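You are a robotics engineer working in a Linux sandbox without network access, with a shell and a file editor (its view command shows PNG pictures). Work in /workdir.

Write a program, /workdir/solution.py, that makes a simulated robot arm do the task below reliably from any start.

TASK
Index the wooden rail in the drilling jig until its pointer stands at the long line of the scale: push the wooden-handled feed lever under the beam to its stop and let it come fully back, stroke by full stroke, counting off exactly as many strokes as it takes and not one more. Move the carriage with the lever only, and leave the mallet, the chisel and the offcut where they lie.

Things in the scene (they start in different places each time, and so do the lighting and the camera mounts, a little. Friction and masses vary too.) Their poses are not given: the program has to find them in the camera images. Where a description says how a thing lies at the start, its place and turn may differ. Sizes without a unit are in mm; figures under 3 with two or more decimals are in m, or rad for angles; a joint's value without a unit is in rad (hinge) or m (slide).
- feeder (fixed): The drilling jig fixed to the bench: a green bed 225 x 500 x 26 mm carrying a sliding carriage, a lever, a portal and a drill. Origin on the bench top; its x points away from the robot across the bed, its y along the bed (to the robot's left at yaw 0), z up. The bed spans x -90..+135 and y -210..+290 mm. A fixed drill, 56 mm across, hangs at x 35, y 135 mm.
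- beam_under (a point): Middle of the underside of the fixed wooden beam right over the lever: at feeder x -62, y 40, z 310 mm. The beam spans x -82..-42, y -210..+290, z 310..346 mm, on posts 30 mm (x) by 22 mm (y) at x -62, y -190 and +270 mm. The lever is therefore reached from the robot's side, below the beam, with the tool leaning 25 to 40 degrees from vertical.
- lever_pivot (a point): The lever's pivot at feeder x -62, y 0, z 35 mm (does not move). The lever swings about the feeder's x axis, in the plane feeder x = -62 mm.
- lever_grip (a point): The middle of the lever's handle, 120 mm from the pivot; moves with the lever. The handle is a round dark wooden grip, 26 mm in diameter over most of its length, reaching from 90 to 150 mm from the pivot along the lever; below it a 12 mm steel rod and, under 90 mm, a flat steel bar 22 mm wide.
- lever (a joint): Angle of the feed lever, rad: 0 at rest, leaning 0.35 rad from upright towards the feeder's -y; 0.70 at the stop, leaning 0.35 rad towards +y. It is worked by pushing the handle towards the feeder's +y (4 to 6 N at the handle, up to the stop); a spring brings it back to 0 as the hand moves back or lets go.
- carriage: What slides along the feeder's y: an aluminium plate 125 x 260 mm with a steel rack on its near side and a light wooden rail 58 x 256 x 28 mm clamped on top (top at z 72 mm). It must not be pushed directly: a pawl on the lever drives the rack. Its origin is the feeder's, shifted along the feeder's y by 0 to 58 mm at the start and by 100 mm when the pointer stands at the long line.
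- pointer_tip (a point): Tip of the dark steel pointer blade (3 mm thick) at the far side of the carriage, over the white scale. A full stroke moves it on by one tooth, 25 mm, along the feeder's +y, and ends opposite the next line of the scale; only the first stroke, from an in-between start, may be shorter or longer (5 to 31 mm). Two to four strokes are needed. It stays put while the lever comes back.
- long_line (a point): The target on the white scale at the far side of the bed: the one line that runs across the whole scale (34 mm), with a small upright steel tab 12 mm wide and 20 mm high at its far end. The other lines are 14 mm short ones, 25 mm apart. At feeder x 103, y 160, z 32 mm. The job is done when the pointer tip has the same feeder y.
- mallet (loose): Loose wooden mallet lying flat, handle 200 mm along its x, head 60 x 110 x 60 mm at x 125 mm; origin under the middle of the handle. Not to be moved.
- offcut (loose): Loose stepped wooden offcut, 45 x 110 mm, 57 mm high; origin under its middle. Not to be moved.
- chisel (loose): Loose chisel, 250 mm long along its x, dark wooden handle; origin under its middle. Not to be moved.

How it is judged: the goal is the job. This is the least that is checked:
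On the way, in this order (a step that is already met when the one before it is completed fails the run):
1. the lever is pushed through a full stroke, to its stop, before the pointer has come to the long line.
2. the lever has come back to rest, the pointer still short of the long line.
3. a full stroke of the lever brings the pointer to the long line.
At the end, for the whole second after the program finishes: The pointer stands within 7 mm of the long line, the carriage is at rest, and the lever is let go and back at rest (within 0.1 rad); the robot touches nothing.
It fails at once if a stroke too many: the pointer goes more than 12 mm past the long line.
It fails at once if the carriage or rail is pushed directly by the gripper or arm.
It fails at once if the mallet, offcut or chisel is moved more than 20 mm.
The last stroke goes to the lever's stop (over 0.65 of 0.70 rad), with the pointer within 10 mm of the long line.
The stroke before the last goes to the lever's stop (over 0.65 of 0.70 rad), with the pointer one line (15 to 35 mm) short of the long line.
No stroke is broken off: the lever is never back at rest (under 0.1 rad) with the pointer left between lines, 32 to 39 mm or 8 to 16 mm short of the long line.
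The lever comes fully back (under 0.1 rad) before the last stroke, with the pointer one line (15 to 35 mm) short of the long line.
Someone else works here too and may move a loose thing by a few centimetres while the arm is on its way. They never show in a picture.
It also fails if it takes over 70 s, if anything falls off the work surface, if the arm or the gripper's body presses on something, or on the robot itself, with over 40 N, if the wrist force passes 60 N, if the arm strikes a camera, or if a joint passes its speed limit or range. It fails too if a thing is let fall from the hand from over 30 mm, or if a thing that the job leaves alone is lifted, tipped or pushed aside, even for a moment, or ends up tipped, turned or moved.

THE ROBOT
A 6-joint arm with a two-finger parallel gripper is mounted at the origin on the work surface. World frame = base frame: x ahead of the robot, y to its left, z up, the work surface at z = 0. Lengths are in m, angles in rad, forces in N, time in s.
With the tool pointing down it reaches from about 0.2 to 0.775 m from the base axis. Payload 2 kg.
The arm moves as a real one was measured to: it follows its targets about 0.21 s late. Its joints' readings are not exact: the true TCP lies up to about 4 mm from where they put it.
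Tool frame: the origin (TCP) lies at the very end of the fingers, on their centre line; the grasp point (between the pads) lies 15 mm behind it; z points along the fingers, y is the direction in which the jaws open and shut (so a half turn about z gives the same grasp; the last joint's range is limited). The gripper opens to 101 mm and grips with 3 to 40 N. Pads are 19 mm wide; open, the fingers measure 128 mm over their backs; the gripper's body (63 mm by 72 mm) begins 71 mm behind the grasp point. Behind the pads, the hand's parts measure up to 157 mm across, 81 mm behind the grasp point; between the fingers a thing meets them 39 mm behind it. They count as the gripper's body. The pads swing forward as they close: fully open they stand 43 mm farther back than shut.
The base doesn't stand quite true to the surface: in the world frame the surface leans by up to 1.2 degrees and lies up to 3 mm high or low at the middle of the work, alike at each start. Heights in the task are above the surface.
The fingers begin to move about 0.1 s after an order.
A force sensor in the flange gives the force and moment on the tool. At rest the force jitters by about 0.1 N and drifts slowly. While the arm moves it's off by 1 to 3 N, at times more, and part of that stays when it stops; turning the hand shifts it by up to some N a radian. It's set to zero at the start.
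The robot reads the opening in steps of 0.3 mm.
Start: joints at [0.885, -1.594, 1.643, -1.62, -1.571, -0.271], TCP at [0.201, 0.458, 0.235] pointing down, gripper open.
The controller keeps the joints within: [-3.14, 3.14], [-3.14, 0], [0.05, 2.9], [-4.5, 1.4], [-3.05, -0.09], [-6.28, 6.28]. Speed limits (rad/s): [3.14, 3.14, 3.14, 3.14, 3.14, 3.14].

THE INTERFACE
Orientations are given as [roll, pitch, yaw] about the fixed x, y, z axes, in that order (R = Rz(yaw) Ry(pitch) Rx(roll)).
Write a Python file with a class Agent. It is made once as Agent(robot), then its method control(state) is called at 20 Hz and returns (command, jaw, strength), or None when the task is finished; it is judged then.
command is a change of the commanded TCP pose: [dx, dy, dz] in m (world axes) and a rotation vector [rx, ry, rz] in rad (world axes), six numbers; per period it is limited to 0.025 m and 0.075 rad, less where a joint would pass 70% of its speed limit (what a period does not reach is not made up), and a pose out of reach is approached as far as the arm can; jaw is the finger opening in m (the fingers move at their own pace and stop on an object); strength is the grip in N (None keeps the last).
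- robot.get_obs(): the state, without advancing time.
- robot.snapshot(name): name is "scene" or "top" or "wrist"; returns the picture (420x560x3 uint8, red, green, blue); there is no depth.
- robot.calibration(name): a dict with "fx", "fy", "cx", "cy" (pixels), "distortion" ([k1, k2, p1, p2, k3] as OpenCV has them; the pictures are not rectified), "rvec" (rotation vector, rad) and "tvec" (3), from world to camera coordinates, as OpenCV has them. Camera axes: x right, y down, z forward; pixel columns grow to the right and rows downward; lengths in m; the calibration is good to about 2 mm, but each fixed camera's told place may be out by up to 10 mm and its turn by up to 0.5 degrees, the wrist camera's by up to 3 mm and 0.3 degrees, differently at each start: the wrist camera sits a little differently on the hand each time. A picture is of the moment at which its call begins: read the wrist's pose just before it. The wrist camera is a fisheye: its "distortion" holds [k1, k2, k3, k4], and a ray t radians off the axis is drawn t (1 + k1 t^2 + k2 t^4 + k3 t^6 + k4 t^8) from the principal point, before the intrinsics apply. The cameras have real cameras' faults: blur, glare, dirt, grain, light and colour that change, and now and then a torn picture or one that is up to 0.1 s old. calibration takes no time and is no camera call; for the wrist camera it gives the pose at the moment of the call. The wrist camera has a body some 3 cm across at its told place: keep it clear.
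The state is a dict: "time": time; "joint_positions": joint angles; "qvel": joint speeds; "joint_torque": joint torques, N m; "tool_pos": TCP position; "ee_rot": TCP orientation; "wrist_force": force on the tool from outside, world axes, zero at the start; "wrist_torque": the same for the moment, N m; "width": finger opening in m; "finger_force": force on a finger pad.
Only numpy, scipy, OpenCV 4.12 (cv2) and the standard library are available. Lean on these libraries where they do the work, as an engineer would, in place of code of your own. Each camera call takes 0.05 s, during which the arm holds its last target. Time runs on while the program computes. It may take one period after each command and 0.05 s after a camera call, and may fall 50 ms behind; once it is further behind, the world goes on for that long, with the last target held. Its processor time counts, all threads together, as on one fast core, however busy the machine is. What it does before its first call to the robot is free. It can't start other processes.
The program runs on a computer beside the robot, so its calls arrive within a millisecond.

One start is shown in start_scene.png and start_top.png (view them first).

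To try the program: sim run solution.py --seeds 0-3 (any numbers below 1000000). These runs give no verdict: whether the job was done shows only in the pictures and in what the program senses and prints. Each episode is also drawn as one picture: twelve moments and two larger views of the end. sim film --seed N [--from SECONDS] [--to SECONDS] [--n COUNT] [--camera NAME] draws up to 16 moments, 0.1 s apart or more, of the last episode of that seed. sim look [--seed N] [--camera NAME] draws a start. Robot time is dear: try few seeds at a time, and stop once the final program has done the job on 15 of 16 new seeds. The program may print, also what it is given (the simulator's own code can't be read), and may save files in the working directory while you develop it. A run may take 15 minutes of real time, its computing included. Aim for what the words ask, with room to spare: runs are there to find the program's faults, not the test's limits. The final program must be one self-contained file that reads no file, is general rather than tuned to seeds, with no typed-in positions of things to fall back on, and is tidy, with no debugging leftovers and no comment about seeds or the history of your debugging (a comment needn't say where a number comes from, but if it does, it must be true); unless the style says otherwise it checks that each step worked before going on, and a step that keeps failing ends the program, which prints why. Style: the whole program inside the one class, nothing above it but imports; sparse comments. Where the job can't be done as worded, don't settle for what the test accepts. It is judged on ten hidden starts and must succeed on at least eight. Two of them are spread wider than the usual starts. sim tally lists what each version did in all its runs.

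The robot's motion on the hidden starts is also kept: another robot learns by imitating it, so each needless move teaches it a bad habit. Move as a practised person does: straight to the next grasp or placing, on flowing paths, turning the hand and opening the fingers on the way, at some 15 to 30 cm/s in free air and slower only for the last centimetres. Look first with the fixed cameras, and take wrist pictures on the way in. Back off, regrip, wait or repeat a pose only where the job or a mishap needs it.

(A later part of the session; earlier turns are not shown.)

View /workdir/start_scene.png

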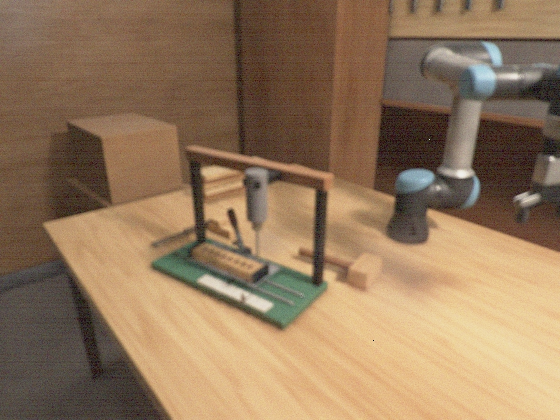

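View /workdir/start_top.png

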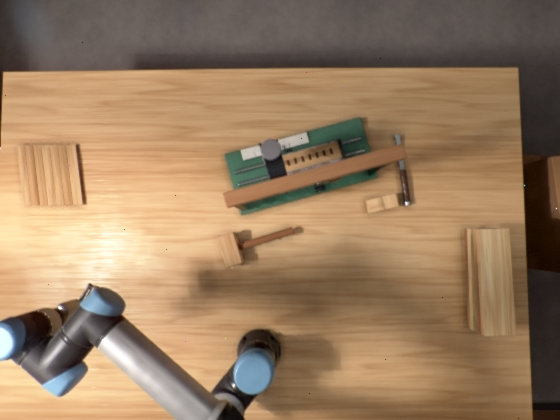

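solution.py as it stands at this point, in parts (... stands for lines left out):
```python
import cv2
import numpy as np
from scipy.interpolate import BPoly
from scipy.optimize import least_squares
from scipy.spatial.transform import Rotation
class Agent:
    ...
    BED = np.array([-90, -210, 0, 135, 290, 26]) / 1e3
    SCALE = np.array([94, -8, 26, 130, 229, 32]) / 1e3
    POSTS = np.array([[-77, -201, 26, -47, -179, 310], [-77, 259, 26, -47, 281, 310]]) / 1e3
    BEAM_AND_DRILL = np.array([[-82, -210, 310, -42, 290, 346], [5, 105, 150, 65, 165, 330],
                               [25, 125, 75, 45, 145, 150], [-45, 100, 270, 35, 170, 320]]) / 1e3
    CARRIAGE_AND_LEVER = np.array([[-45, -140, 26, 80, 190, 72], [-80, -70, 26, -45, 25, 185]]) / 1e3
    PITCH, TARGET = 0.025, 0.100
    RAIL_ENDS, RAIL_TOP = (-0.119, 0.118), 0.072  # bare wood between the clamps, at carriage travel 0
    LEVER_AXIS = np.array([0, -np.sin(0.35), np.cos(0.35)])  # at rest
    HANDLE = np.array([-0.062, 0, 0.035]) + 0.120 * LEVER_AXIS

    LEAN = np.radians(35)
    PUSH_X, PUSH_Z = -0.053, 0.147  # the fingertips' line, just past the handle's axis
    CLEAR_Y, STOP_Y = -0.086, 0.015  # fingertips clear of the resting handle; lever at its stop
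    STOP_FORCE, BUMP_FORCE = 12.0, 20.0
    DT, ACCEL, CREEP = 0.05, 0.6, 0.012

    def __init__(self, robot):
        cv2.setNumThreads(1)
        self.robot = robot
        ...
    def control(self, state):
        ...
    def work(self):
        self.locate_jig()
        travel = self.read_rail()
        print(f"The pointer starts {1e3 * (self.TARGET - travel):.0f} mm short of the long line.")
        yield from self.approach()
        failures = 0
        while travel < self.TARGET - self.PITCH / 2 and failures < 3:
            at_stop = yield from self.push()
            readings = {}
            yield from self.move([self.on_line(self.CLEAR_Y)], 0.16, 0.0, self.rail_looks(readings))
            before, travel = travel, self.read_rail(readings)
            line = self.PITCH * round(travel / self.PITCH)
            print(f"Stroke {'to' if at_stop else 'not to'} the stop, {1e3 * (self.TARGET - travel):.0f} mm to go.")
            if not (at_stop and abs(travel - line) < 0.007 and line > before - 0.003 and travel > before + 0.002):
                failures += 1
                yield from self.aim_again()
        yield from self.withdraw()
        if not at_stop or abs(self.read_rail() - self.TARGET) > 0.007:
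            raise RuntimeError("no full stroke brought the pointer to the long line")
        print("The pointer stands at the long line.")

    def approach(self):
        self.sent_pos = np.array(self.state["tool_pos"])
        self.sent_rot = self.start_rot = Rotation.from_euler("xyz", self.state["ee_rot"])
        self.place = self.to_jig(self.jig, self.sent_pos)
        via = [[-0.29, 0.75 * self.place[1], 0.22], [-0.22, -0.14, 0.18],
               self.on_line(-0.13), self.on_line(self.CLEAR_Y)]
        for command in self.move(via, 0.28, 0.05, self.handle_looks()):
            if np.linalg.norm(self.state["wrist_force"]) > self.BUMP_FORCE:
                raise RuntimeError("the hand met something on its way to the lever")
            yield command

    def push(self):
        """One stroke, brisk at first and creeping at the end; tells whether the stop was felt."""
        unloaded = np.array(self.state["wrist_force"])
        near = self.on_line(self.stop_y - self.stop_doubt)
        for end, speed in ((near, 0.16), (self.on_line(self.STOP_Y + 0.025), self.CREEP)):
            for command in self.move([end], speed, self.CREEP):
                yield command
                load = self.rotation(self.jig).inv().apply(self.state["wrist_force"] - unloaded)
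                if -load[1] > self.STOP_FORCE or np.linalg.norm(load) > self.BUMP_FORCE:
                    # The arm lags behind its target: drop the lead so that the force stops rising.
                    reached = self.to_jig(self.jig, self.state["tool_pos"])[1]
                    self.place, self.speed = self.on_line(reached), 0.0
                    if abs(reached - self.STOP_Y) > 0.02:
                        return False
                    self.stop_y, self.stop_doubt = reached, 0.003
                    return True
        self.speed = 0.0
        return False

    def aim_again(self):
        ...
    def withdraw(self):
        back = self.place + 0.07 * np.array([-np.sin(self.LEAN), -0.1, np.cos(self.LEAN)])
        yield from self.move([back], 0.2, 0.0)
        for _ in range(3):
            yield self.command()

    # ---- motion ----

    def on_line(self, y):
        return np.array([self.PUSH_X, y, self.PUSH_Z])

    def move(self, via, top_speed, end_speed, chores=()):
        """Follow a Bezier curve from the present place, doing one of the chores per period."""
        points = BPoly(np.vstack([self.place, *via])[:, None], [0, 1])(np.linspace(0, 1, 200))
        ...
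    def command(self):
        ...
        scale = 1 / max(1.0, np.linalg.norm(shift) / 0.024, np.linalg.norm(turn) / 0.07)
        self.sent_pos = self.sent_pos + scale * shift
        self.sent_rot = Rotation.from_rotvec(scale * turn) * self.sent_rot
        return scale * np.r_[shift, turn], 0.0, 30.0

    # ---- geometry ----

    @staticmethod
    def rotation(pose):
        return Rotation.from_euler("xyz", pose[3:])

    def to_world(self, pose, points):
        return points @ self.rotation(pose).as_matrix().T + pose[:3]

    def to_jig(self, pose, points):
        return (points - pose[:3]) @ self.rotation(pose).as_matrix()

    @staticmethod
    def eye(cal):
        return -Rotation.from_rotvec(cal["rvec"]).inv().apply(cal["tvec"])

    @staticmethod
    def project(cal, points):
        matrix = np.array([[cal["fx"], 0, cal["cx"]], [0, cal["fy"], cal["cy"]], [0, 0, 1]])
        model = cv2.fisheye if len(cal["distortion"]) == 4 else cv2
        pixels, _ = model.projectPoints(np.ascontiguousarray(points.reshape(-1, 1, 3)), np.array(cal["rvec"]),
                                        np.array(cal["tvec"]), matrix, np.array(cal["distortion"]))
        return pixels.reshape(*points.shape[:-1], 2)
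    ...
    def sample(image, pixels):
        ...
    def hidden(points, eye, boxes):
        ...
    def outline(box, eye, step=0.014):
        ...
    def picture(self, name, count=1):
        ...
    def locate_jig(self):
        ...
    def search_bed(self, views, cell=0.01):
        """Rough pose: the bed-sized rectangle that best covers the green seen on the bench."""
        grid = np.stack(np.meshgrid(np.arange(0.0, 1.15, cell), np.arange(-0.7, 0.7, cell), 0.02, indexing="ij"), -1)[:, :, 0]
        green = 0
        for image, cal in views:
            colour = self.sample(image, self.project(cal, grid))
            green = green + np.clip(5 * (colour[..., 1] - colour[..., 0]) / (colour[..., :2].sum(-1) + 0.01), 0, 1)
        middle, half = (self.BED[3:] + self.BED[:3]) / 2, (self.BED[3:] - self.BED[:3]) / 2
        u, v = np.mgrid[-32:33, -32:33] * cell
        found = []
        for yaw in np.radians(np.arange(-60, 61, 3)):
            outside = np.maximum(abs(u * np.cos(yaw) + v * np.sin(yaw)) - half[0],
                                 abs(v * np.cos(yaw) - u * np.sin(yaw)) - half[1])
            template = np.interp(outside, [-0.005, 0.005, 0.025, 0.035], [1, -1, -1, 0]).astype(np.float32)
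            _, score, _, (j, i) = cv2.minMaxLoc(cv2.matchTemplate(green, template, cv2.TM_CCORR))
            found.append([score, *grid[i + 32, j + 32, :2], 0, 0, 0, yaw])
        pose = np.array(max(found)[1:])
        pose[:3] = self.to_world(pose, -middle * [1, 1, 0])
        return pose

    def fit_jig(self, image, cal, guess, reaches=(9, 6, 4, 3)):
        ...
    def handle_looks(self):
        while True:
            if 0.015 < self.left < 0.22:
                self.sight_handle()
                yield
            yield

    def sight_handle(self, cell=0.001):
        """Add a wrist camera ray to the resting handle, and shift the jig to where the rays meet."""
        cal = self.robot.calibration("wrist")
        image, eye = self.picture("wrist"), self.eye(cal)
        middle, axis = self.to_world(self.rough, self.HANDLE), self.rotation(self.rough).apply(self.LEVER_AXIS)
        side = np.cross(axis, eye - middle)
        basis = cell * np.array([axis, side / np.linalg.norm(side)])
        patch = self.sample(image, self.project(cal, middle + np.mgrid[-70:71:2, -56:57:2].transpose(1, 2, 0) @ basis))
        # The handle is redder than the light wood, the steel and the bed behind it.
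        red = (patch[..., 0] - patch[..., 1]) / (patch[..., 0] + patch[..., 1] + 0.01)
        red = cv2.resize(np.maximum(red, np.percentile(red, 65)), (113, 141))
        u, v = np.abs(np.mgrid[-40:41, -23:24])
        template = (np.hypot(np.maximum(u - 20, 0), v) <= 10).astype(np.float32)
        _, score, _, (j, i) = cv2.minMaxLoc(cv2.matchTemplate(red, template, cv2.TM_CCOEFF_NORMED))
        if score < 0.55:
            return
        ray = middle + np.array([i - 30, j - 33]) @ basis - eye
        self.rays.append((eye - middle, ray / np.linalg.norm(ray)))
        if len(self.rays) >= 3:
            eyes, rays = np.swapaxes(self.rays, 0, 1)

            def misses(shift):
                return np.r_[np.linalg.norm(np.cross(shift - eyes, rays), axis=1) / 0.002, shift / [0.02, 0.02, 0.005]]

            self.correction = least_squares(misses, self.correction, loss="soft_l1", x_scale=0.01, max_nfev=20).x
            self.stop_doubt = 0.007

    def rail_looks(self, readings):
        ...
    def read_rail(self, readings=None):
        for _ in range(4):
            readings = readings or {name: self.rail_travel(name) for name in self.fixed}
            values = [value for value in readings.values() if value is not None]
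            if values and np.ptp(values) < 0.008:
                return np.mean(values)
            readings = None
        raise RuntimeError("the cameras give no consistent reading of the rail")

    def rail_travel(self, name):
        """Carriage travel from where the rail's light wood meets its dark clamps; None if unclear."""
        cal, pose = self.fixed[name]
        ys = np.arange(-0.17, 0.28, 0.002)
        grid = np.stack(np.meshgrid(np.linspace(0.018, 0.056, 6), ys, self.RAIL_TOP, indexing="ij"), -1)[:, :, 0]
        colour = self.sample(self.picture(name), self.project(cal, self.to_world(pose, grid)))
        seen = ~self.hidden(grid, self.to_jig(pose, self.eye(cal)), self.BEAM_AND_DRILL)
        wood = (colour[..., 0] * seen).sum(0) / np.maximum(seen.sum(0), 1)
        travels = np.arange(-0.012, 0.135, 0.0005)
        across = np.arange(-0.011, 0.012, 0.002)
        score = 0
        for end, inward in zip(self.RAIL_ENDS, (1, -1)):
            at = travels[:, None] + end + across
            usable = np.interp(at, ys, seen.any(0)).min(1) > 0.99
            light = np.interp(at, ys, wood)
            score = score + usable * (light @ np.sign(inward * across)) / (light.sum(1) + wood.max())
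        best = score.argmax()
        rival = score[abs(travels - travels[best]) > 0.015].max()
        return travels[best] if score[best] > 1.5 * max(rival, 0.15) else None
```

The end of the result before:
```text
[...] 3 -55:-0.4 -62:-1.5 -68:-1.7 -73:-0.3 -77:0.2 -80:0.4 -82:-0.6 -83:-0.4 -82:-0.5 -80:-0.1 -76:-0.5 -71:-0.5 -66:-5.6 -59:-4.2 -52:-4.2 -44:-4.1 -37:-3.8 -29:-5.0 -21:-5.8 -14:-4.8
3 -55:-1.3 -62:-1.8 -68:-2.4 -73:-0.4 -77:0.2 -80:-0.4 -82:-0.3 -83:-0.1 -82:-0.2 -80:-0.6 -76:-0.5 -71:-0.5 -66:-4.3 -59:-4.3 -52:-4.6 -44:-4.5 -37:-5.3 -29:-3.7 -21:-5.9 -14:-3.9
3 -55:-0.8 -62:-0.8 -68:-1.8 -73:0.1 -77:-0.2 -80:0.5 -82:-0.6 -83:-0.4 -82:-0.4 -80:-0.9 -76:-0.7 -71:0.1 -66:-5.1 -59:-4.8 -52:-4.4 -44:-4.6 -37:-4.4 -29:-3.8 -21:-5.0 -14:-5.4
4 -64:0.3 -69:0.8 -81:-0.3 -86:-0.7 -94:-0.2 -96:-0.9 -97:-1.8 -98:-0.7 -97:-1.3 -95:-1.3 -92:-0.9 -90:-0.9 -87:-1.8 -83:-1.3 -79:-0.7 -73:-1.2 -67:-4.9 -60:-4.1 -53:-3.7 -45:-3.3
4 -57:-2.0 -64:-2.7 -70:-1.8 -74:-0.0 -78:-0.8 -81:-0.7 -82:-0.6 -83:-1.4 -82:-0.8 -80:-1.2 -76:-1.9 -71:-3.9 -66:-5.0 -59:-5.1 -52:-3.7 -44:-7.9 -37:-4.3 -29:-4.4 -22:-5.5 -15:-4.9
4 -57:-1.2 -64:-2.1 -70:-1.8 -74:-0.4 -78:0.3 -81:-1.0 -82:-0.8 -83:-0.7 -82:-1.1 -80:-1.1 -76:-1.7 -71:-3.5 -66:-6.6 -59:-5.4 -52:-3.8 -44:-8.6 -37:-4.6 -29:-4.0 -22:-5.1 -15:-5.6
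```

```bash
cd /workdir; python3 - <<'E'
s=open('solution.py').read()
def rep(a,b):
    global s
    assert a in s,a
    s=s.replace(a,b)
rep('''                if -load[1] > self.STOP_FORCE or np.linalg.norm(load) > self.BUMP_FORCE:
                    # The arm lags behind its target: drop the lead so that the force stops rising.
                    reached = self.to_jig(self.jig, self.state["tool_pos"])[1]
''','''                reached = self.to_jig(self.jig, self.state["tool_pos"])[1]
                # The pawl meets the rack with a jolt, so the low threshold holds only near the stop.
                limit = self.STOP_FORCE if reached > near[1] - 0.004 else self.BUMP_FORCE
                if -load[1] > limit or np.linalg.norm(load) > 1.5 * self.BUMP_FORCE:
                    # The arm lags behind its target: drop the lead so that the force stops rising.
''')
rep("        failures = 0\n","        failures, at_stop = 0, False\n")
rep('''            line = self.PITCH * round(travel / self.PITCH)
''','''            on_a_line = abs(travel - self.PITCH * round(travel / self.PITCH)) < 0.007
''')
rep("abs(travel - line) < 0.007 and line > before - 0.003 and travel > before + 0.002","on_a_line and travel > before + 0.001")
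rep("np.ptp(values) < 0.008","np.ptp(values) < 0.010")
rep("CLEAR_Y, STOP_Y = -0.086, 0.015","CLEAR_Y, STOP_Y = -0.086, 0.016")
rep('''        grid = np.stack(np.meshgrid(np.arange(0.0, 1.15, cell), np.arange(-0.7, 0.7, cell), 0.02, indexing="ij"), -1)[:, :, 0]
''','''        grid = self.level_grid(np.arange(0.0, 1.15, cell), np.arange(-0.7, 0.7, cell), 0.02)
''')
rep('''np.stack(np.meshgrid(np.linspace(0.018, 0.056, 6), ys, self.RAIL_TOP, indexing="ij"), -1)[:, :, 0]''','self.level_grid(np.linspace(0.018, 0.056, 6), ys, self.RAIL_TOP)')
rep('''    @staticmethod
    def eye(cal):''','''    @staticmethod
    def level_grid(xs, ys, z):
        return np.stack(np.meshgrid(xs, ys, z, indexing="ij"), -1)[:, :, 0]

    @staticmethod
    def eye(cal):''')
rep("def sight_handle(self, cell=0.001)","def sight_handle(self)")
rep("        basis = cell * np.array(","        basis = 0.001 * np.array(")
rep('''        patch = self.sample(image, self.project(cal, middle + np.mgrid[-70:71:2, -56:57:2].transpose(1, 2, 0) @ basis))
''','''        plane = middle + np.mgrid[-70:71:2, -56:57:2].transpose(1, 2, 0) @ basis
        patch = self.sample(image, self.project(cal, plane))
''')
rep('''                return np.r_[np.linalg.norm(np.cross(shift - eyes, rays), axis=1) / 0.002, shift / [0.02, 0.02, 0.005]]
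''','''                off_rays = np.linalg.norm(np.cross(shift - eyes, rays), axis=1)
                return np.r_[off_rays / 0.002, shift / [0.02, 0.02, 0.005]]
''')
rep("self.on_line(y)","self.on_line(y)") if False else None
s=s.replace("self.on_line(","self.push_point(").replace("def on_line(","def push_point(")
rep('''            raise RuntimeError("no full stroke brought the pointer to the long line")''','''            raise RuntimeError(f"no full stroke brought the pointer to the long line ({failures} strokes failed)")''')
open('solution.py','w').write(s)
E
cat solution.py; sim run solution.py --seeds 100-107
```

```text
import cv2
import numpy as np
from scipy.interpolate import BPoly
from scipy.optimize import least_squares
from scipy.spatial.transform import Rotation


class Agent:
    """Works the feed lever with the side of the shut fingers, reading the rail after each stroke.

    A jig pose is [x, y, z, roll, pitch, yaw] in the world; all other places are in the jig's frame.
    """

    # Boxes: low corner, high corner.
    BED = np.array([-90, -210, 0, 135, 290, 26]) / 1e3
    SCALE = np.array([94, -8, 26, 130, 229, 32]) / 1e3
    POSTS = np.array([[-77, -201, 26, -47, -179, 310], [-77, 259, 26, -47, 281, 310]]) / 1e3
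    BEAM_AND_DRILL = np.array([[-82, -210, 310, -42, 290, 346], [5, 105, 150, 65, 165, 330],
                               [25, 125, 75, 45, 145, 150], [-45, 100, 270, 35, 170, 320]]) / 1e3
    CARRIAGE_AND_LEVER = np.array([[-45, -140, 26, 80, 190, 72], [-80, -70, 26, -45, 25, 185]]) / 1e3

    PITCH, TARGET = 0.025, 0.100
    RAIL_ENDS, RAIL_TOP = (-0.119, 0.118), 0.072  # bare wood between the clamps, at carriage travel 0
    LEVER_AXIS = np.array([0, -np.sin(0.35), np.cos(0.35)])  # at rest
    HANDLE = np.array([-0.062, 0, 0.035]) + 0.120 * LEVER_AXIS

    LEAN = np.radians(35)
    PUSH_X, PUSH_Z = -0.053, 0.147  # the fingertips' line, just past the handle's axis
    CLEAR_Y, STOP_Y = -0.086, 0.016  # fingertips clear of the resting handle; lever at its stop
    STOP_FORCE, BUMP_FORCE = 12.0, 20.0
    DT, ACCEL, CREEP = 0.05, 0.6, 0.012

    def __init__(self, robot):
        cv2.setNumThreads(1)
        self.robot = robot
        self.linear = ((np.arange(256) / 255) ** 2.2).astype(np.float32)
        self.speed, self.phase = 0.0, np.zeros(2)
        self.rays, self.correction = [], np.zeros(3)
        self.stop_y, self.stop_doubt = self.STOP_Y, 0.015
        self.steps = self.work()

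    def control(self, state):
        self.state = state
        try:
            return next(self.steps, None)
        except RuntimeError as error:
            print("Giving up:", error)
            return None

    # ---- the job ----

    def work(self):
        self.locate_jig()
        travel = self.read_rail()
        print(f"The pointer starts {1e3 * (self.TARGET - travel):.0f} mm short of the long line.")
        yield from self.approach()
        failures, at_stop = 0, False
        while travel < self.TARGET - self.PITCH / 2 and failures < 3:
            at_stop = yield from self.push()
            readings = {}
            yield from self.move([self.push_point(self.CLEAR_Y)], 0.16, 0.0, self.rail_looks(readings))
            before, travel = travel, self.read_rail(readings)
            on_a_line = abs(travel - self.PITCH * round(travel / self.PITCH)) < 0.007
            print(f"Stroke {'to' if at_stop else 'not to'} the stop, {1e3 * (self.TARGET - travel):.0f} mm to go.")
            if not (at_stop and on_a_line and travel > before + 0.001):
                failures += 1
                yield from self.aim_again()
        yield from self.withdraw()
        if not at_stop or abs(self.read_rail() - self.TARGET) > 0.007:
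            raise RuntimeError(f"no full stroke brought the pointer to the long line ({failures} strokes failed)")
        print("The pointer stands at the long line.")

    def approach(self):
        self.sent_pos = np.array(self.state["tool_pos"])
        self.sent_rot = self.start_rot = Rotation.from_euler("xyz", self.state["ee_rot"])
        self.place = self.to_jig(self.jig, self.sent_pos)
        via = [[-0.29, 0.75 * self.place[1], 0.22], [-0.22, -0.14, 0.18],
               self.push_point(-0.13), self.push_point(self.CLEAR_Y)]
        for command in self.move(via, 0.28, 0.05, self.handle_looks()):
            if np.linalg.norm(self.state["wrist_force"]) > self.BUMP_FORCE:
                raise RuntimeError("the hand met something on its way to the lever")
            yield command

    def push(self):
        """One stroke, brisk at first and creeping at the end; tells whether the stop was felt."""
        unloaded = np.array(self.state["wrist_force"])
        near = self.push_point(self.stop_y - self.stop_doubt)
        for end, speed in ((near, 0.16), (self.push_point(self.STOP_Y + 0.025), self.CREEP)):
            for command in self.move([end], speed, self.CREEP):
                yield command
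                load = self.rotation(self.jig).inv().apply(self.state["wrist_force"] - unloaded)
                reached = self.to_jig(self.jig, self.state["tool_pos"])[1]
                # The pawl meets the rack with a jolt, so the low threshold holds only near the stop.
                limit = self.STOP_FORCE if reached > near[1] - 0.004 else self.BUMP_FORCE
                if -load[1] > limit or np.linalg.norm(load) > 1.5 * self.BUMP_FORCE:
                    # The arm lags behind its target: drop the lead so that the force stops rising.
                    self.place, self.speed = self.push_point(reached), 0.0
                    if abs(reached - self.STOP_Y) > 0.02:
                        return False
                    self.stop_y, self.stop_doubt = reached, 0.003
                    return True
        self.speed = 0.0
        return False

    def aim_again(self):
        self.rays, self.stop_y, self.stop_doubt = [], self.STOP_Y, 0.015
        for period in range(16):
            if 6 <= period < 10:
                self.sight_handle()
            yield self.command()

    def withdraw(self):
        back = self.place + 0.07 * np.array([-np.sin(self.LEAN), -0.1, np.cos(self.LEAN)])
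        yield from self.move([back], 0.2, 0.0)
        for _ in range(3):
            yield self.command()

    # ---- motion ----

    def push_point(self, y):
        return np.array([self.PUSH_X, y, self.PUSH_Z])

    def move(self, via, top_speed, end_speed, chores=()):
        """Follow a Bezier curve from the present place, doing one of the chores per period."""
        points = BPoly(np.vstack([self.place, *via])[:, None], [0, 1])(np.linspace(0, 1, 200))
        along = np.r_[0, np.cumsum(np.linalg.norm(np.diff(points, axis=0), axis=1))]
        chores = iter(chores)
        self.left = along[-1]
        while self.left > 0:
            next(chores, None)
            gain = self.ACCEL * self.DT
            braking = np.sqrt(end_speed ** 2 + 2 * self.ACCEL * self.left + gain ** 2) - gain
            wrist = self.sent_pos - self.sent_rot.apply([0, 0, 0.33])
            near_base = max(0.08, 1.6 * (np.hypot(*wrist[:2]) - 0.1))  # spares the base joint
            self.speed = min(top_speed, near_base, self.speed + gain, max(braking, end_speed, 0.01))
            self.left -= self.speed * self.DT
            self.place = np.array([np.interp(along[-1] - self.left, along, axis) for axis in points.T])
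            # The hand turns early but leans late, which keeps the wrist away from the robot's base.
            turned, leaned = 1.3 * (1 - self.left / along[-1]), (0.36 - self.left) / 0.32
            self.phase = np.clip([turned, min(turned, leaned)], self.phase, 1)
            yield self.command()

    def command(self):
        self.jig = self.jig + 0.25 * (self.rough + np.r_[self.correction, 0, 0, 0] - self.jig)
        # The wrist camera rides on the jig's +y side, where it stays clear of the beam.
        jig = self.rotation(self.jig)
        upright = jig * Rotation.from_euler("xz", [np.pi, np.pi / 2])
        turned, leaned = self.phase ** 2 * (3 - 2 * self.phase)
        rot = (Rotation.from_rotvec(jig.apply([0, -leaned * self.LEAN, 0]))
               * Rotation.from_rotvec(turned * (upright * self.start_rot.inv()).as_rotvec()) * self.start_rot)
        shift = self.to_world(self.jig, self.place) - self.sent_pos
        turn = (rot * self.sent_rot.inv()).as_rotvec()
        scale = 1 / max(1.0, np.linalg.norm(shift) / 0.024, np.linalg.norm(turn) / 0.07)
        self.sent_pos = self.sent_pos + scale * shift
        self.sent_rot = Rotation.from_rotvec(scale * turn) * self.sent_rot
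        return scale * np.r_[shift, turn], 0.0, 30.0

    # ---- geometry ----

    @staticmethod
    def rotation(pose):
        return Rotation.from_euler("xyz", pose[3:])

    def to_world(self, pose, points):
        return points @ self.rotation(pose).as_matrix().T + pose[:3]

    def to_jig(self, pose, points):
        return (points - pose[:3]) @ self.rotation(pose).as_matrix()

    @staticmethod
    def level_grid(xs, ys, z):
        return np.stack(np.meshgrid(xs, ys, z, indexing="ij"), -1)[:, :, 0]

    @staticmethod
    def eye(cal):
        return -Rotation.from_rotvec(cal["rvec"]).inv().apply(cal["tvec"])

    @staticmethod
    def project(cal, points):
        matrix = np.array([[cal["fx"], 0, cal["cx"]], [0, cal["fy"], cal["cy"]], [0, 0, 1]])
        model = cv2.fisheye if len(cal["distortion"]) == 4 else cv2
        pixels, _ = model.projectPoints(np.ascontiguousarray(points.reshape(-1, 1, 3)), np.array(cal["rvec"]),
                                        np.array(cal["tvec"]), matrix, np.array(cal["distortion"]))
        return pixels.reshape(*points.shape[:-1], 2)

    @staticmethod
    def sample(image, pixels):
        return cv2.remap(image, pixels.astype(np.float32), None, cv2.INTER_LINEAR)

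    @staticmethod
    def hidden(points, eye, boxes):
        start = points[..., None, :]
        ray = eye - start + 1e-9
        a, b = (boxes[:, :3] - start) / ray, (boxes[:, 3:] - start) / ray
        enter, leave = np.minimum(a, b).max(-1), np.maximum(a, b).min(-1)
        return ((leave > np.maximum(enter, 0.004)) & (enter < 1)).any(-1)

    @staticmethod
    def outline(box, eye, step=0.014):
        """Rows of [point, tangent, outward direction] along the long edges of a box's silhouette."""
        rows, unit = [np.empty((0, 9))], np.eye(3)
        facing = np.r_[eye < box[:3], eye > box[3:]]
        for k in np.flatnonzero(box[3:] - box[:3] > 0.04):
            i, j = (k + 1) % 3, (k + 2) % 3
            for a, b in ((i, j), (i, j + 3), (i + 3, j), (i + 3, j + 3)):
                if facing[a] != facing[b]:
                    run = np.arange(box[k] + 0.01, box[k + 3] - 0.009, step)[:, None]
                    outward = np.sign(a - 2.5) * unit[i] + np.sign(b - 2.5) * unit[j]
                    points = run * unit[k] + box[a] * unit[i] + box[b] * unit[j]
                    rows.append(np.hstack([points, np.tile(np.r_[unit[k], outward], (len(run), 1))]))
        return np.vstack(rows)

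    # ---- seeing ----

    def picture(self, name, count=1):
        shots = [self.robot.snapshot(name) for _ in range(count)]
        if count == 3:
            a, b, c = shots
            shots = [np.maximum(np.minimum(a, b), np.minimum(np.maximum(a, b), c))]
        return cv2.GaussianBlur(cv2.LUT(shots[0], self.linear), (3, 3), 0.7)

    def locate_jig(self):
        # Each fixed camera keeps its own fit, so that its mounting error drops out of the rail reading.
        for _ in range(3):
            views = {name: (self.picture(name, 3), self.robot.calibration(name)) for name in ("top", "scene")}
            guess = self.search_bed(views.values())
            fits = {name: self.fit_jig(*view, guess) for name, view in views.items()}
            self.fixed = {name: (views[name][1], pose) for name, (pose, match) in fits.items() if match > 0.45}
            if self.fixed:
                self.jig = self.rough = np.mean([pose for _, pose in self.fixed.values()], axis=0)
                return
        raise RuntimeError("the jig was not found in the fixed cameras")

    def search_bed(self, views, cell=0.01):
        """Rough pose: the bed-sized rectangle that best covers the green seen on the bench."""
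        grid = self.level_grid(np.arange(0.0, 1.15, cell), np.arange(-0.7, 0.7, cell), 0.02)
        green = 0
        for image, cal in views:
            colour = self.sample(image, self.project(cal, grid))
            green = green + np.clip(5 * (colour[..., 1] - colour[..., 0]) / (colour[..., :2].sum(-1) + 0.01), 0, 1)
        middle, half = (self.BED[3:] + self.BED[:3]) / 2, (self.BED[3:] - self.BED[:3]) / 2
        u, v = np.mgrid[-32:33, -32:33] * cell
        found = []
        for yaw in np.radians(np.arange(-60, 61, 3)):
            outside = np.maximum(abs(u * np.cos(yaw) + v * np.sin(yaw)) - half[0],
                                 abs(v * np.cos(yaw) - u * np.sin(yaw)) - half[1])
            template = np.interp(outside, [-0.005, 0.005, 0.025, 0.035], [1, -1, -1, 0]).astype(np.float32)
            _, score, _, (j, i) = cv2.minMaxLoc(cv2.matchTemplate(green, template, cv2.TM_CCORR))
            found.append([score, *grid[i + 32, j + 32, :2], 0, 0, 0, yaw])
        pose = np.array(max(found)[1:])
        pose[:3] = self.to_world(pose, -middle * [1, 1, 0])
        return pose

    def fit_jig(self, image, cal, guess, reaches=(9, 6, 4, 3)):
        """Pull the outlines of bed, scale and posts onto the picture's edges; returns pose and share matched."""
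        eye = self.to_jig(guess, self.eye(cal))
        # Each part with the mix of red, green and blue that is higher inside it than around it.
        parts = [(self.BED, [-1, 1, 0]), (self.SCALE, [0, 0, 1])] + [(post, [-0.3, -0.3, 0]) for post in self.POSTS]
        outlines = [self.outline(box, eye) for box, _ in parts]
        edges = np.vstack(outlines)
        contrast = np.repeat([mix for _, mix in parts], [len(rows) for rows in outlines], axis=0)
        solids = np.vstack([self.BED, self.POSTS, self.BEAM_AND_DRILL, self.CARRIAGE_AND_LEVER])
        seen = ~self.hidden(edges[:, :3], eye, solids)
        edges, contrast = edges[seen], contrast[seen]
        if len(edges) < 30:
            return guess, 0.0
        points, pose = edges[:, :3], guess.copy()
        spread = np.array([0.03, 0.03, 0.003, 0.006, 0.006, 0.08])
        for reach in reaches:
            probes = [self.to_world(pose, points + 1e-3 * d) for d in (0, edges[:, 3:6], edges[:, 6:])]
            probes += [self.to_world(pose + 1e-4 * d, points) for d in np.eye(6)]
            pixels, ahead, beside, *nudged = self.project(cal, np.stack(probes))
            normal = (ahead - pixels)[:, ::-1] * [1, -1]
            normal *= (np.sign(((beside - pixels) * normal).sum(1)) / np.linalg.norm(normal, axis=1))[:, None]
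            slope = ((np.array(nudged) - pixels) * normal).sum(2).T / 1e-4
            offsets = np.arange(-reach, reach + 0.1, 0.25)
            strips = self.sample(image, pixels[:, None] + offsets[:, None] * normal[:, None])
            profile = (strips * contrast[:, None]).sum(2)
            drop = profile[:, :-6] - profile[:, 6:]
            peak = drop.argmax(1)
            clear = (drop.max(1) > 0.03 * strips.mean((1, 2)) + 0.002) & (peak > 0) & (peak < drop.shape[1] - 1)
            gap, step = offsets[peak + 3], np.zeros(6)
            for scale in reach / np.array([1, 2, 4, 4, 4]):
                weight = clear / (1 + ((gap - slope @ step) / scale) ** 2)
                step = np.linalg.solve(slope.T * weight @ slope + np.diag(spread ** -2),
                                       slope.T * weight @ gap + (guess - pose) / spread ** 2)
            pose += step
        return pose, np.mean(clear & (abs(gap - slope @ step) < 1))

    def handle_looks(self):
        while True:
            if 0.015 < self.left < 0.22:
                self.sight_handle()
                yield
            yield

    def sight_handle(self):
        """Add a wrist camera ray to the resting handle, and shift the jig to where the rays meet."""
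        cal = self.robot.calibration("wrist")
        image, eye = self.picture("wrist"), self.eye(cal)
        middle, axis = self.to_world(self.rough, self.HANDLE), self.rotation(self.rough).apply(self.LEVER_AXIS)
        side = np.cross(axis, eye - middle)
        basis = 0.001 * np.array([axis, side / np.linalg.norm(side)])
        plane = middle + np.mgrid[-70:71:2, -56:57:2].transpose(1, 2, 0) @ basis
        patch = self.sample(image, self.project(cal, plane))
        # The handle is redder than the light wood, the steel and the bed behind it.
        red = (patch[..., 0] - patch[..., 1]) / (patch[..., 0] + patch[..., 1] + 0.01)
        red = cv2.resize(np.maximum(red, np.percentile(red, 65)), (113, 141))
        u, v = np.abs(np.mgrid[-40:41, -23:24])
        template = (np.hypot(np.maximum(u - 20, 0), v) <= 10).astype(np.float32)
        _, score, _, (j, i) = cv2.minMaxLoc(cv2.matchTemplate(red, template, cv2.TM_CCOEFF_NORMED))
        if score < 0.55:
            return
        ray = middle + np.array([i - 30, j - 33]) @ basis - eye
        self.rays.append((eye - middle, ray / np.linalg.norm(ray)))
        if len(self.rays) >= 3:
            eyes, rays = np.swapaxes(self.rays, 0, 1)

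            def misses(shift):
                off_rays = np.linalg.norm(np.cross(shift - eyes, rays), axis=1)
                return np.r_[off_rays / 0.002, shift / [0.02, 0.02, 0.005]]

            self.correction = least_squares(misses, self.correction, loss="soft_l1", x_scale=0.01, max_nfev=20).x
            self.stop_doubt = 0.007

    def rail_looks(self, readings):
        for name in self.fixed:
            yield from range(3)
            readings[name] = self.rail_travel(name)

    def read_rail(self, readings=None):
        for _ in range(4):
            readings = readings or {name: self.rail_travel(name) for name in self.fixed}
            values = [value for value in readings.values() if value is not None]
            if values and np.ptp(values) < 0.010:
                return np.mean(values)
            readings = None
        raise RuntimeError("the cameras give no consistent reading of the rail")

    def rail_travel(self, name):
        """Carriage travel from where the rail's light wood meets its dark clamps; None if unclear."""
        cal, pose = self.fixed[name]
        ys = np.arange(-0.17, 0.28, 0.002)
        grid = self.level_grid(np.linspace(0.018, 0.056, 6), ys, self.RAIL_TOP)
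        colour = self.sample(self.picture(name), self.project(cal, self.to_world(pose, grid)))
        seen = ~self.hidden(grid, self.to_jig(pose, self.eye(cal)), self.BEAM_AND_DRILL)
        wood = (colour[..., 0] * seen).sum(0) / np.maximum(seen.sum(0), 1)
        travels = np.arange(-0.012, 0.135, 0.0005)
        across = np.arange(-0.011, 0.012, 0.002)
        score = 0
        for end, inward in zip(self.RAIL_ENDS, (1, -1)):
            at = travels[:, None] + end + across
            usable = np.interp(at, ys, seen.any(0)).min(1) > 0.99
            light = np.interp(at, ys, wood)
            score = score + usable * (light @ np.sign(inward * across)) / (light.sum(1) + wood.max())
        best = score.argmax()
        rival = score[abs(travels - travels[best]) > 0.015].max()
        return travels[best] if score[best] > 1.5 * max(rival, 0.15) else None
seed 100: ran (11.72 s, 0.12 s of it while the program computed)
  peaks (forces smoothed over 0.04 s; joint_speed as a share of its limit): {'wrist_N': 17.08, 'joint_speed': 0.32}
  printed:
    The pointer starts 46 mm short of the long line.
    Stroke to the stop, 26 mm to go.
    Stroke to the stop, 2 mm to go.
    The pointer stands at the long line.
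seed 101: ran (14.88 s, 0.08 s of it while the program computed)
  peaks (forces smoothed over 0.04 s; joint_speed as a share of its limit): {'wrist_N': 18.01, 'joint_speed': 0.47}
  printed:
    The pointer starts 53 mm short of the long line.
    Stroke to the stop, 49 mm to go.
    Stroke to the stop, 24 mm to go.
    Stroke to the stop, -1 mm to go.
    The pointer stands at the long line.
seed 102: ran (13.44 s, 0.09 s of it while the program computed)
  peaks (forces smoothed over 0.04 s; joint_speed as a share of its limit): {'wrist_N': 18.69, 'joint_speed': 0.45}
  printed:
    The pointer starts 59 mm short of the long line.
    Stroke to the stop, 49 mm to go.
    Stroke to the stop, 25 mm to go.
    Stroke to the stop, -1 mm to go.
    The pointer stands at the long line.
seed 103: ran (14.82 s, 0.12 s of it while the program computed)
  peaks (forces smoothed over 0.04 s; joint_speed as a share of its limit): {'wrist_N': 18.82, 'joint_speed': 0.44}
  printed:
    The pointer starts 52 mm short of the long line.
    Stroke to the stop, 50 mm to go.
    Stroke to the stop, 26 mm to go.
    Stroke to the stop, 0 mm to go.
    The pointer stands at the long line.
seed 104: ran (16.58 s, 0.13 s of it while the program computed)
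  peaks (forces smoothed over 0.04 s; joint_speed as a share of its limit): {'wrist_N': 16.74, 'joint_speed': 0.35}
  printed:
    The pointer starts 77 mm short of the long line.
    Stroke to the stop, 73 mm to go.
    Stroke to the stop, 49 mm to go.
    Stroke to the stop, 24 mm to go.
    Stroke to the stop, 0 mm to go.
    The pointer stands at the long line.
seed 105: ran (16.54 s, 0.14 s of it while the program computed)
  peaks (forces smoothed over 0.04 s; joint_speed as a share of its limit): {'wrist_N': 20.48, 'joint_speed': 0.4}
  printed:
    The pointer starts 77 mm short of the long line.
    Stroke to the stop, 74 mm to go.
    Stroke to the stop, 50 mm to go.
    Stroke to the stop, 24 mm to go.
    Stroke to the stop, 0 mm to go.
    The pointer stands at the long line.
seed 106: ran (16.86 s, 0.11 s of it while the program computed)
  peaks (forces smoothed over 0.04 s; joint_speed as a share of its limit): {'wrist_N': 17.75, 'joint_speed': 0.43}
  printed:
    The pointer starts 102 mm short of the long line.
    Stroke to the stop, 76 mm to go.
    Stroke to the stop, 51 mm to go.
    Stroke to the stop, 26 mm to go.
    Stroke to the stop, 1 mm to go.
    The pointer stands at the long line.
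seed 107: ran (14.37 s, 0.12 s of it while the program computed)
  peaks (forces smoothed over 0.04 s; joint_speed as a share of its limit): {'wrist_N': 19.31, 'joint_speed': 0.49}
  printed:
    The pointer starts 71 mm short of the long line.
    Stroke to the stop, 48 mm to go.
    Stroke to the stop, 24 mm to go.
    Stroke to the stop, -1 mm to go.
    The pointer stands at the long line.
seed 100 drawn, picture: /workdir/pics/film_32_100.png
seed 101 drawn, picture: /workdir/pics/film_32_101.png
seed 102 drawn, picture: /workdir/pics/film_32_102.png
seed 103 drawn, picture: /workdir/pics/film_32_103.png
seed 104 drawn, picture: /workdir/pics/film_32_104.png
seed 105 drawn, picture: /workdir/pics/film_32_105.png
seed 106 drawn, picture: /workdir/pics/film_32_106.png
seed 107 drawn, picture: /workdir/pics/film_32_107.png
8 run
```

```bash
cd /workdir; sim run solution.py --seeds 108-115 | grep -v drawn; python3 - <<'E'
import cv2,glob,numpy as np
T=[]
for s in range(100,116):
    im=cv2.imread(sorted(glob.glob(f'pics/film_*_{s}.png'))[-1])[675:,600:]
    f=im.astype(int);g=(f[...,1]-f[...,2]>20)&(f[...,1]-f[...,0]>8);y,x=np.median(np.nonzero(g),1).astype(int)
    z=cv2.resize(im[max(y-75,0):max(y-75,0)+170,x-125:x+125],None,fx=2.2,fy=2.2,interpolation=cv2.INTER_CUBIC);cv2.putText(z,str(s),(5,25),0,.8,(255,0,0),2);T.append(z)
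cv2.imwrite('e.png',np.vstack([np.hstack(T[i:i+4]) for i in range(0,16,4)]))
E
sim tally solution.py
```

View /workdir/e.png

View /workdir/pics/film_32_103.png

```text
seed 108: ran (18.16 s, 0.16 s of it while the program computed)
  peaks (forces smoothed over 0.04 s; joint_speed as a share of its limit): {'wrist_N': 16.63, 'joint_speed': 0.36}
  printed:
    The pointer starts 87 mm short of the long line.
    Stroke to the stop, 75 mm to go.
    Stroke to the stop, 49 mm to go.
    Stroke to the stop, 24 mm to go.
    Stroke to the stop, -1 mm to go.
    The pointer stands at the long line.
seed 109: ran (14.06 s, 0.16 s of it while the program computed)
  peaks (forces smoothed over 0.04 s; joint_speed as a share of its limit): {'wrist_N': 19.31, 'joint_speed': 0.44}
  printed:
    The pointer starts 65 mm short of the long line.
    Stroke to the stop, 49 mm to go.
    Stroke to the stop, 25 mm to go.
    Stroke to the stop, -1 mm to go.
    The pointer stands at the long line.
seed 110: ran (16.82 s, 0.07 s of it while the program computed)
  peaks (forces smoothed over 0.04 s; joint_speed as a share of its limit): {'wrist_N': 19.33, 'joint_speed': 0.38}
  printed:
    The pointer starts 84 mm short of the long line.
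    Stroke to the stop, 72 mm to go.
    Stroke to the stop, 47 mm to go.
    Stroke to the stop, 22 mm to go.
    Stroke to the stop, -2 mm to go.
    The pointer stands at the long line.
seed 111: ran (14.23 s, 0.08 s of it while the program computed)
  peaks (forces smoothed over 0.04 s; joint_speed as a share of its limit): {'wrist_N': 18.02, 'joint_speed': 0.43}
  printed:
    The pointer starts 56 mm short of the long line.
    Stroke to the stop, 49 mm to go.
    Stroke to the stop, 24 mm to go.
    Stroke to the stop, -1 mm to go.
    The pointer stands at the long line.
seed 112: ran (16.6 s, 0.15 s of it while the program computed)
  peaks (forces smoothed over 0.04 s; joint_speed as a share of its limit): {'wrist_N': 17.12, 'joint_speed': 0.38}
  printed:
    The pointer starts 96 mm short of the long line.
    Stroke to the stop, 77 mm to go.
    Stroke to the stop, 51 mm to go.
    Stroke to the stop, 26 mm to go.
    Stroke to the stop, 1 mm to go.
    The pointer stands at the long line.
seed 113: ran (14.1 s, 0.15 s of it while the program computed)
  peaks (forces smoothed over 0.04 s; joint_speed as a share of its limit): {'wrist_N': 20.67, 'joint_speed': 0.5}
  printed:
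    The pointer starts 76 mm short of the long line.
    Stroke to the stop, 50 mm to go.
    Stroke to the stop, 26 mm to go.
    Stroke to the stop, 0 mm to go.
    The pointer stands at the long line.
seed 114: ran (16.66 s, 0.16 s of it while the program computed)
  peaks (forces smoothed over 0.04 s; joint_speed as a share of its limit): {'wrist_N': 20.4, 'joint_speed': 0.4}
  printed:
    The pointer starts 86 mm short of the long line.
    Stroke to the stop, 78 mm to go.
    Stroke to the stop, 52 mm to go.
    Stroke to the stop, 27 mm to go.
    Stroke to the stop, 2 mm to go.
    The pointer stands at the long line.
seed 115: ran (16.44 s, 0.24 s of it while the program computed)
  peaks (forces smoothed over 0.04 s; joint_speed as a share of its limit): {'wrist_N': 18.83, 'joint_speed': 0.42}
  printed:
    The pointer starts 100 mm short of the long line.
    Stroke to the stop, 75 mm to go.
    Stroke to the stop, 50 mm to go.
    Stroke to the stop, 25 mm to go.
    Stroke to the stop, -1 mm to go.
    The pointer stands at the long line.
8 run
version 1, probe.py: 2 runs, on seeds 0-1; peak wrist force 0 N, highest fall 0 mm, largest shift of a thing to be left alone 0 mm
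version 2, probe.py: 16 runs, on seeds 0-15; peak wrist force 0 N, highest fall 0 mm, largest shift of a thing to be left alone 0 mm
version 3, dev.py: 2 runs, on seeds 0-1; peak wrist force 55 N, highest fall 0 mm, largest shift of a thing to be left alone 0 mm
version 4, dev.py: 4 runs, on seeds 1-4; peak wrist force 19 N, highest fall 0 mm, largest shift of a thing to be left alone 0 mm
version 5, solution.py as it stands: 16 runs, on seeds 100-115; peak wrist force 21 N, highest fall 0 mm, largest shift of a thing to be left alone 0 mm
numpy/_core/fromnumeric.py:3860: RuntimeWarning: Mean of empty slice.
  return _methods._mean(a, axis=axis, dtype=dtype,
numpy/_core/_methods.py:136: RuntimeWarning: invalid value encountered in divide
  ret = um.true_divide(
<stdin>:5: RuntimeWarning: invalid value encountered in cast
<stdin>:6: RuntimeWarning: overflow encountered in scalar subtract
<stdin>:6: RuntimeWarning: overflow encountered in scalar add
Traceback (most recent call last):
  File "<stdin>", line 6, in <module>
cv2.error: OpenCV(4.12.0) /io/opencv/modules/imgproc/src/resize.cpp:4208: error: (-215:Assertion failed) !ssize.empty() in function 'resize'
```

```text
The path /workdir/e.png does not exist. Please provide a valid path.
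```

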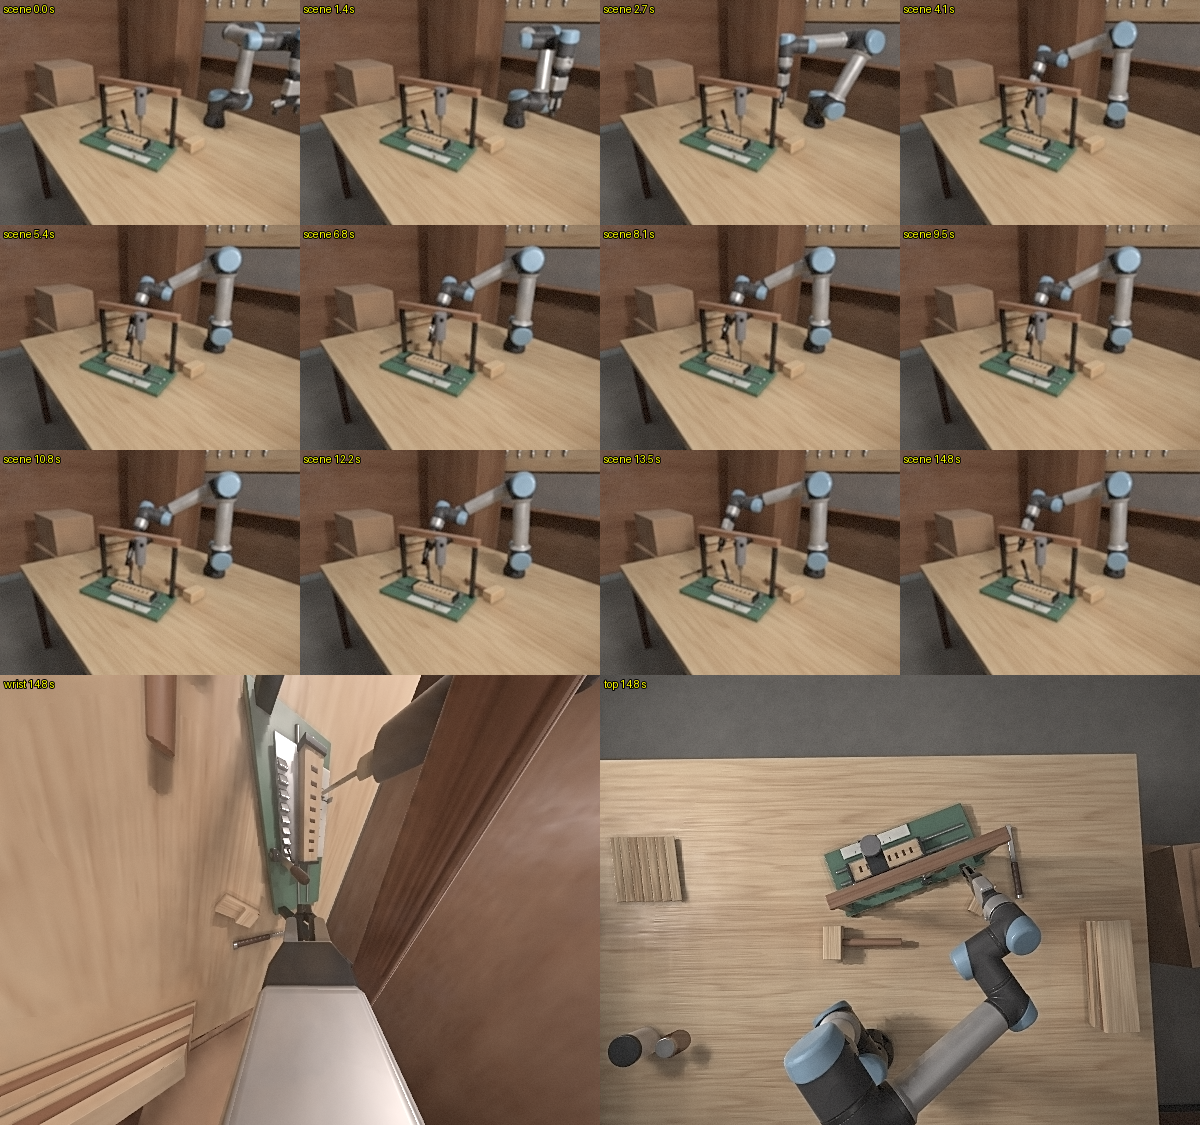

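```bash
cd /workdir; python3 - <<'E'
import cv2,glob,numpy as np
T=[]
for s in range(100,116):
    im=cv2.imread(sorted(glob.glob(f'pics/film_*_{s}.png'))[-1])[675:,600:]
    f=cv2.blur(im,(3,3)).astype(int);g=(f[...,1]-f[...,2]>6)&(f[...,1]-f[...,0]>2);g[:90]=g[290:]=False;y,x=np.median(np.nonzero(g),1).astype(int)
    z=cv2.resize(im[y-75:y+95,x-125:x+125],None,fx=2.2,fy=2.2,interpolation=cv2.INTER_CUBIC);cv2.putText(z,str(s),(5,25),0,.8,(255,0,0),2);T.append(z)
cv2.imwrite('e.png',np.vstack([np.hstack(T[i:i+4]) for i in range(0,16,4)]))
E
```

View /workdir/e.png

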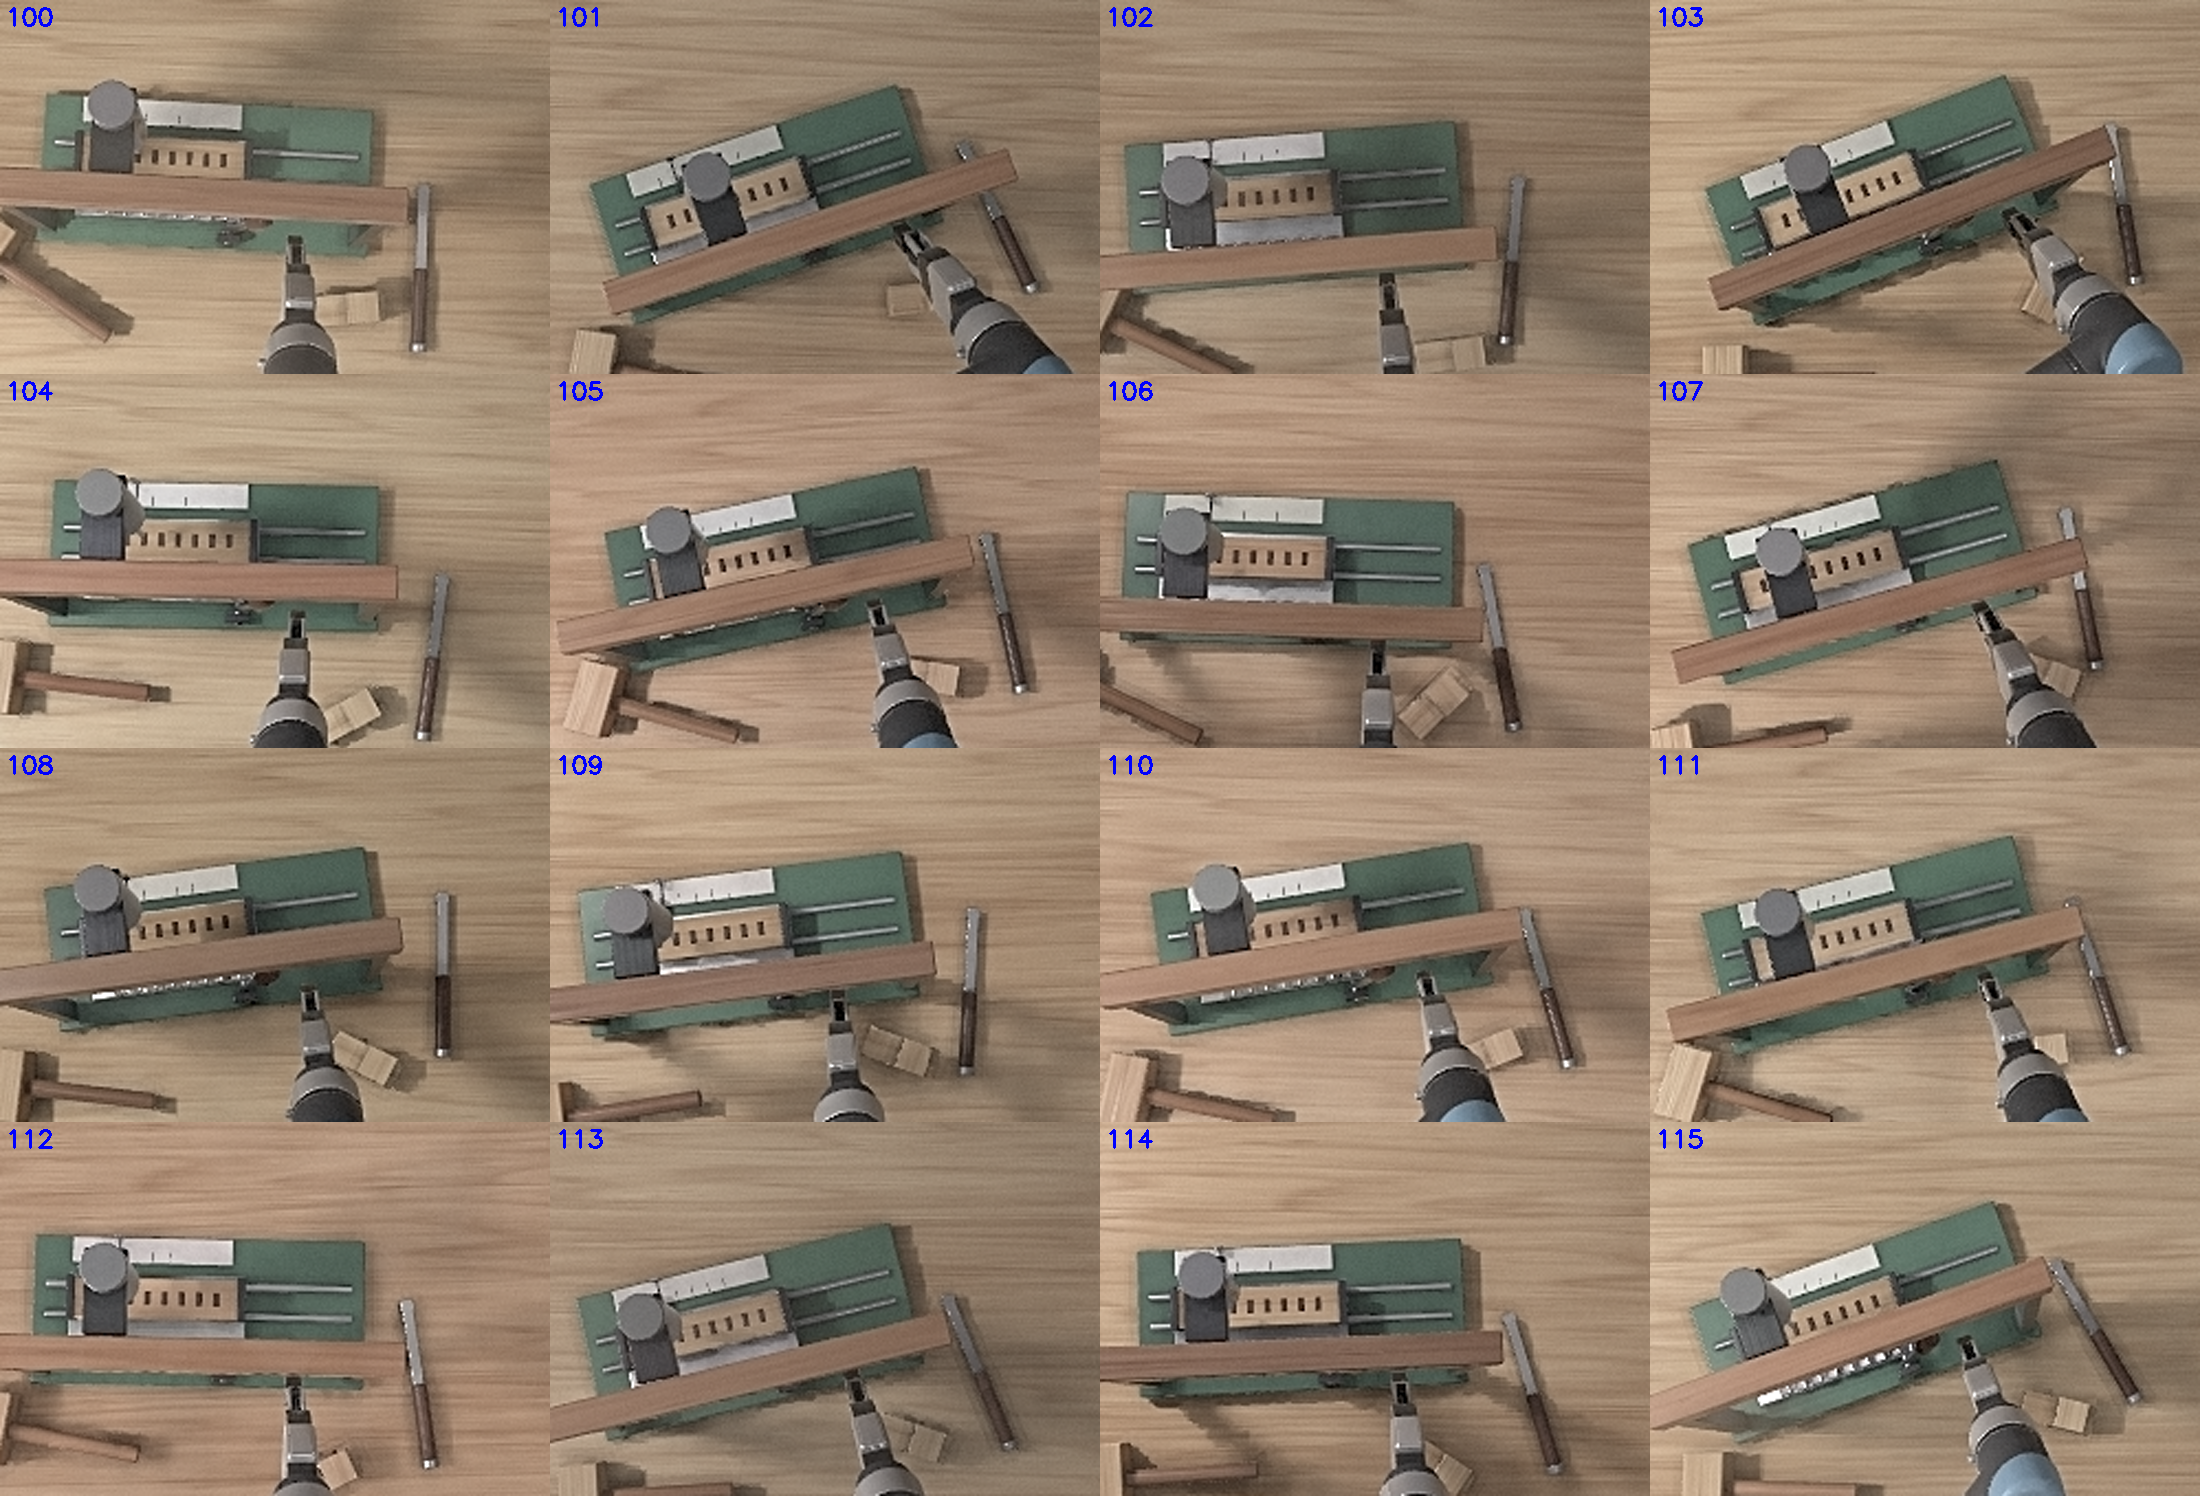

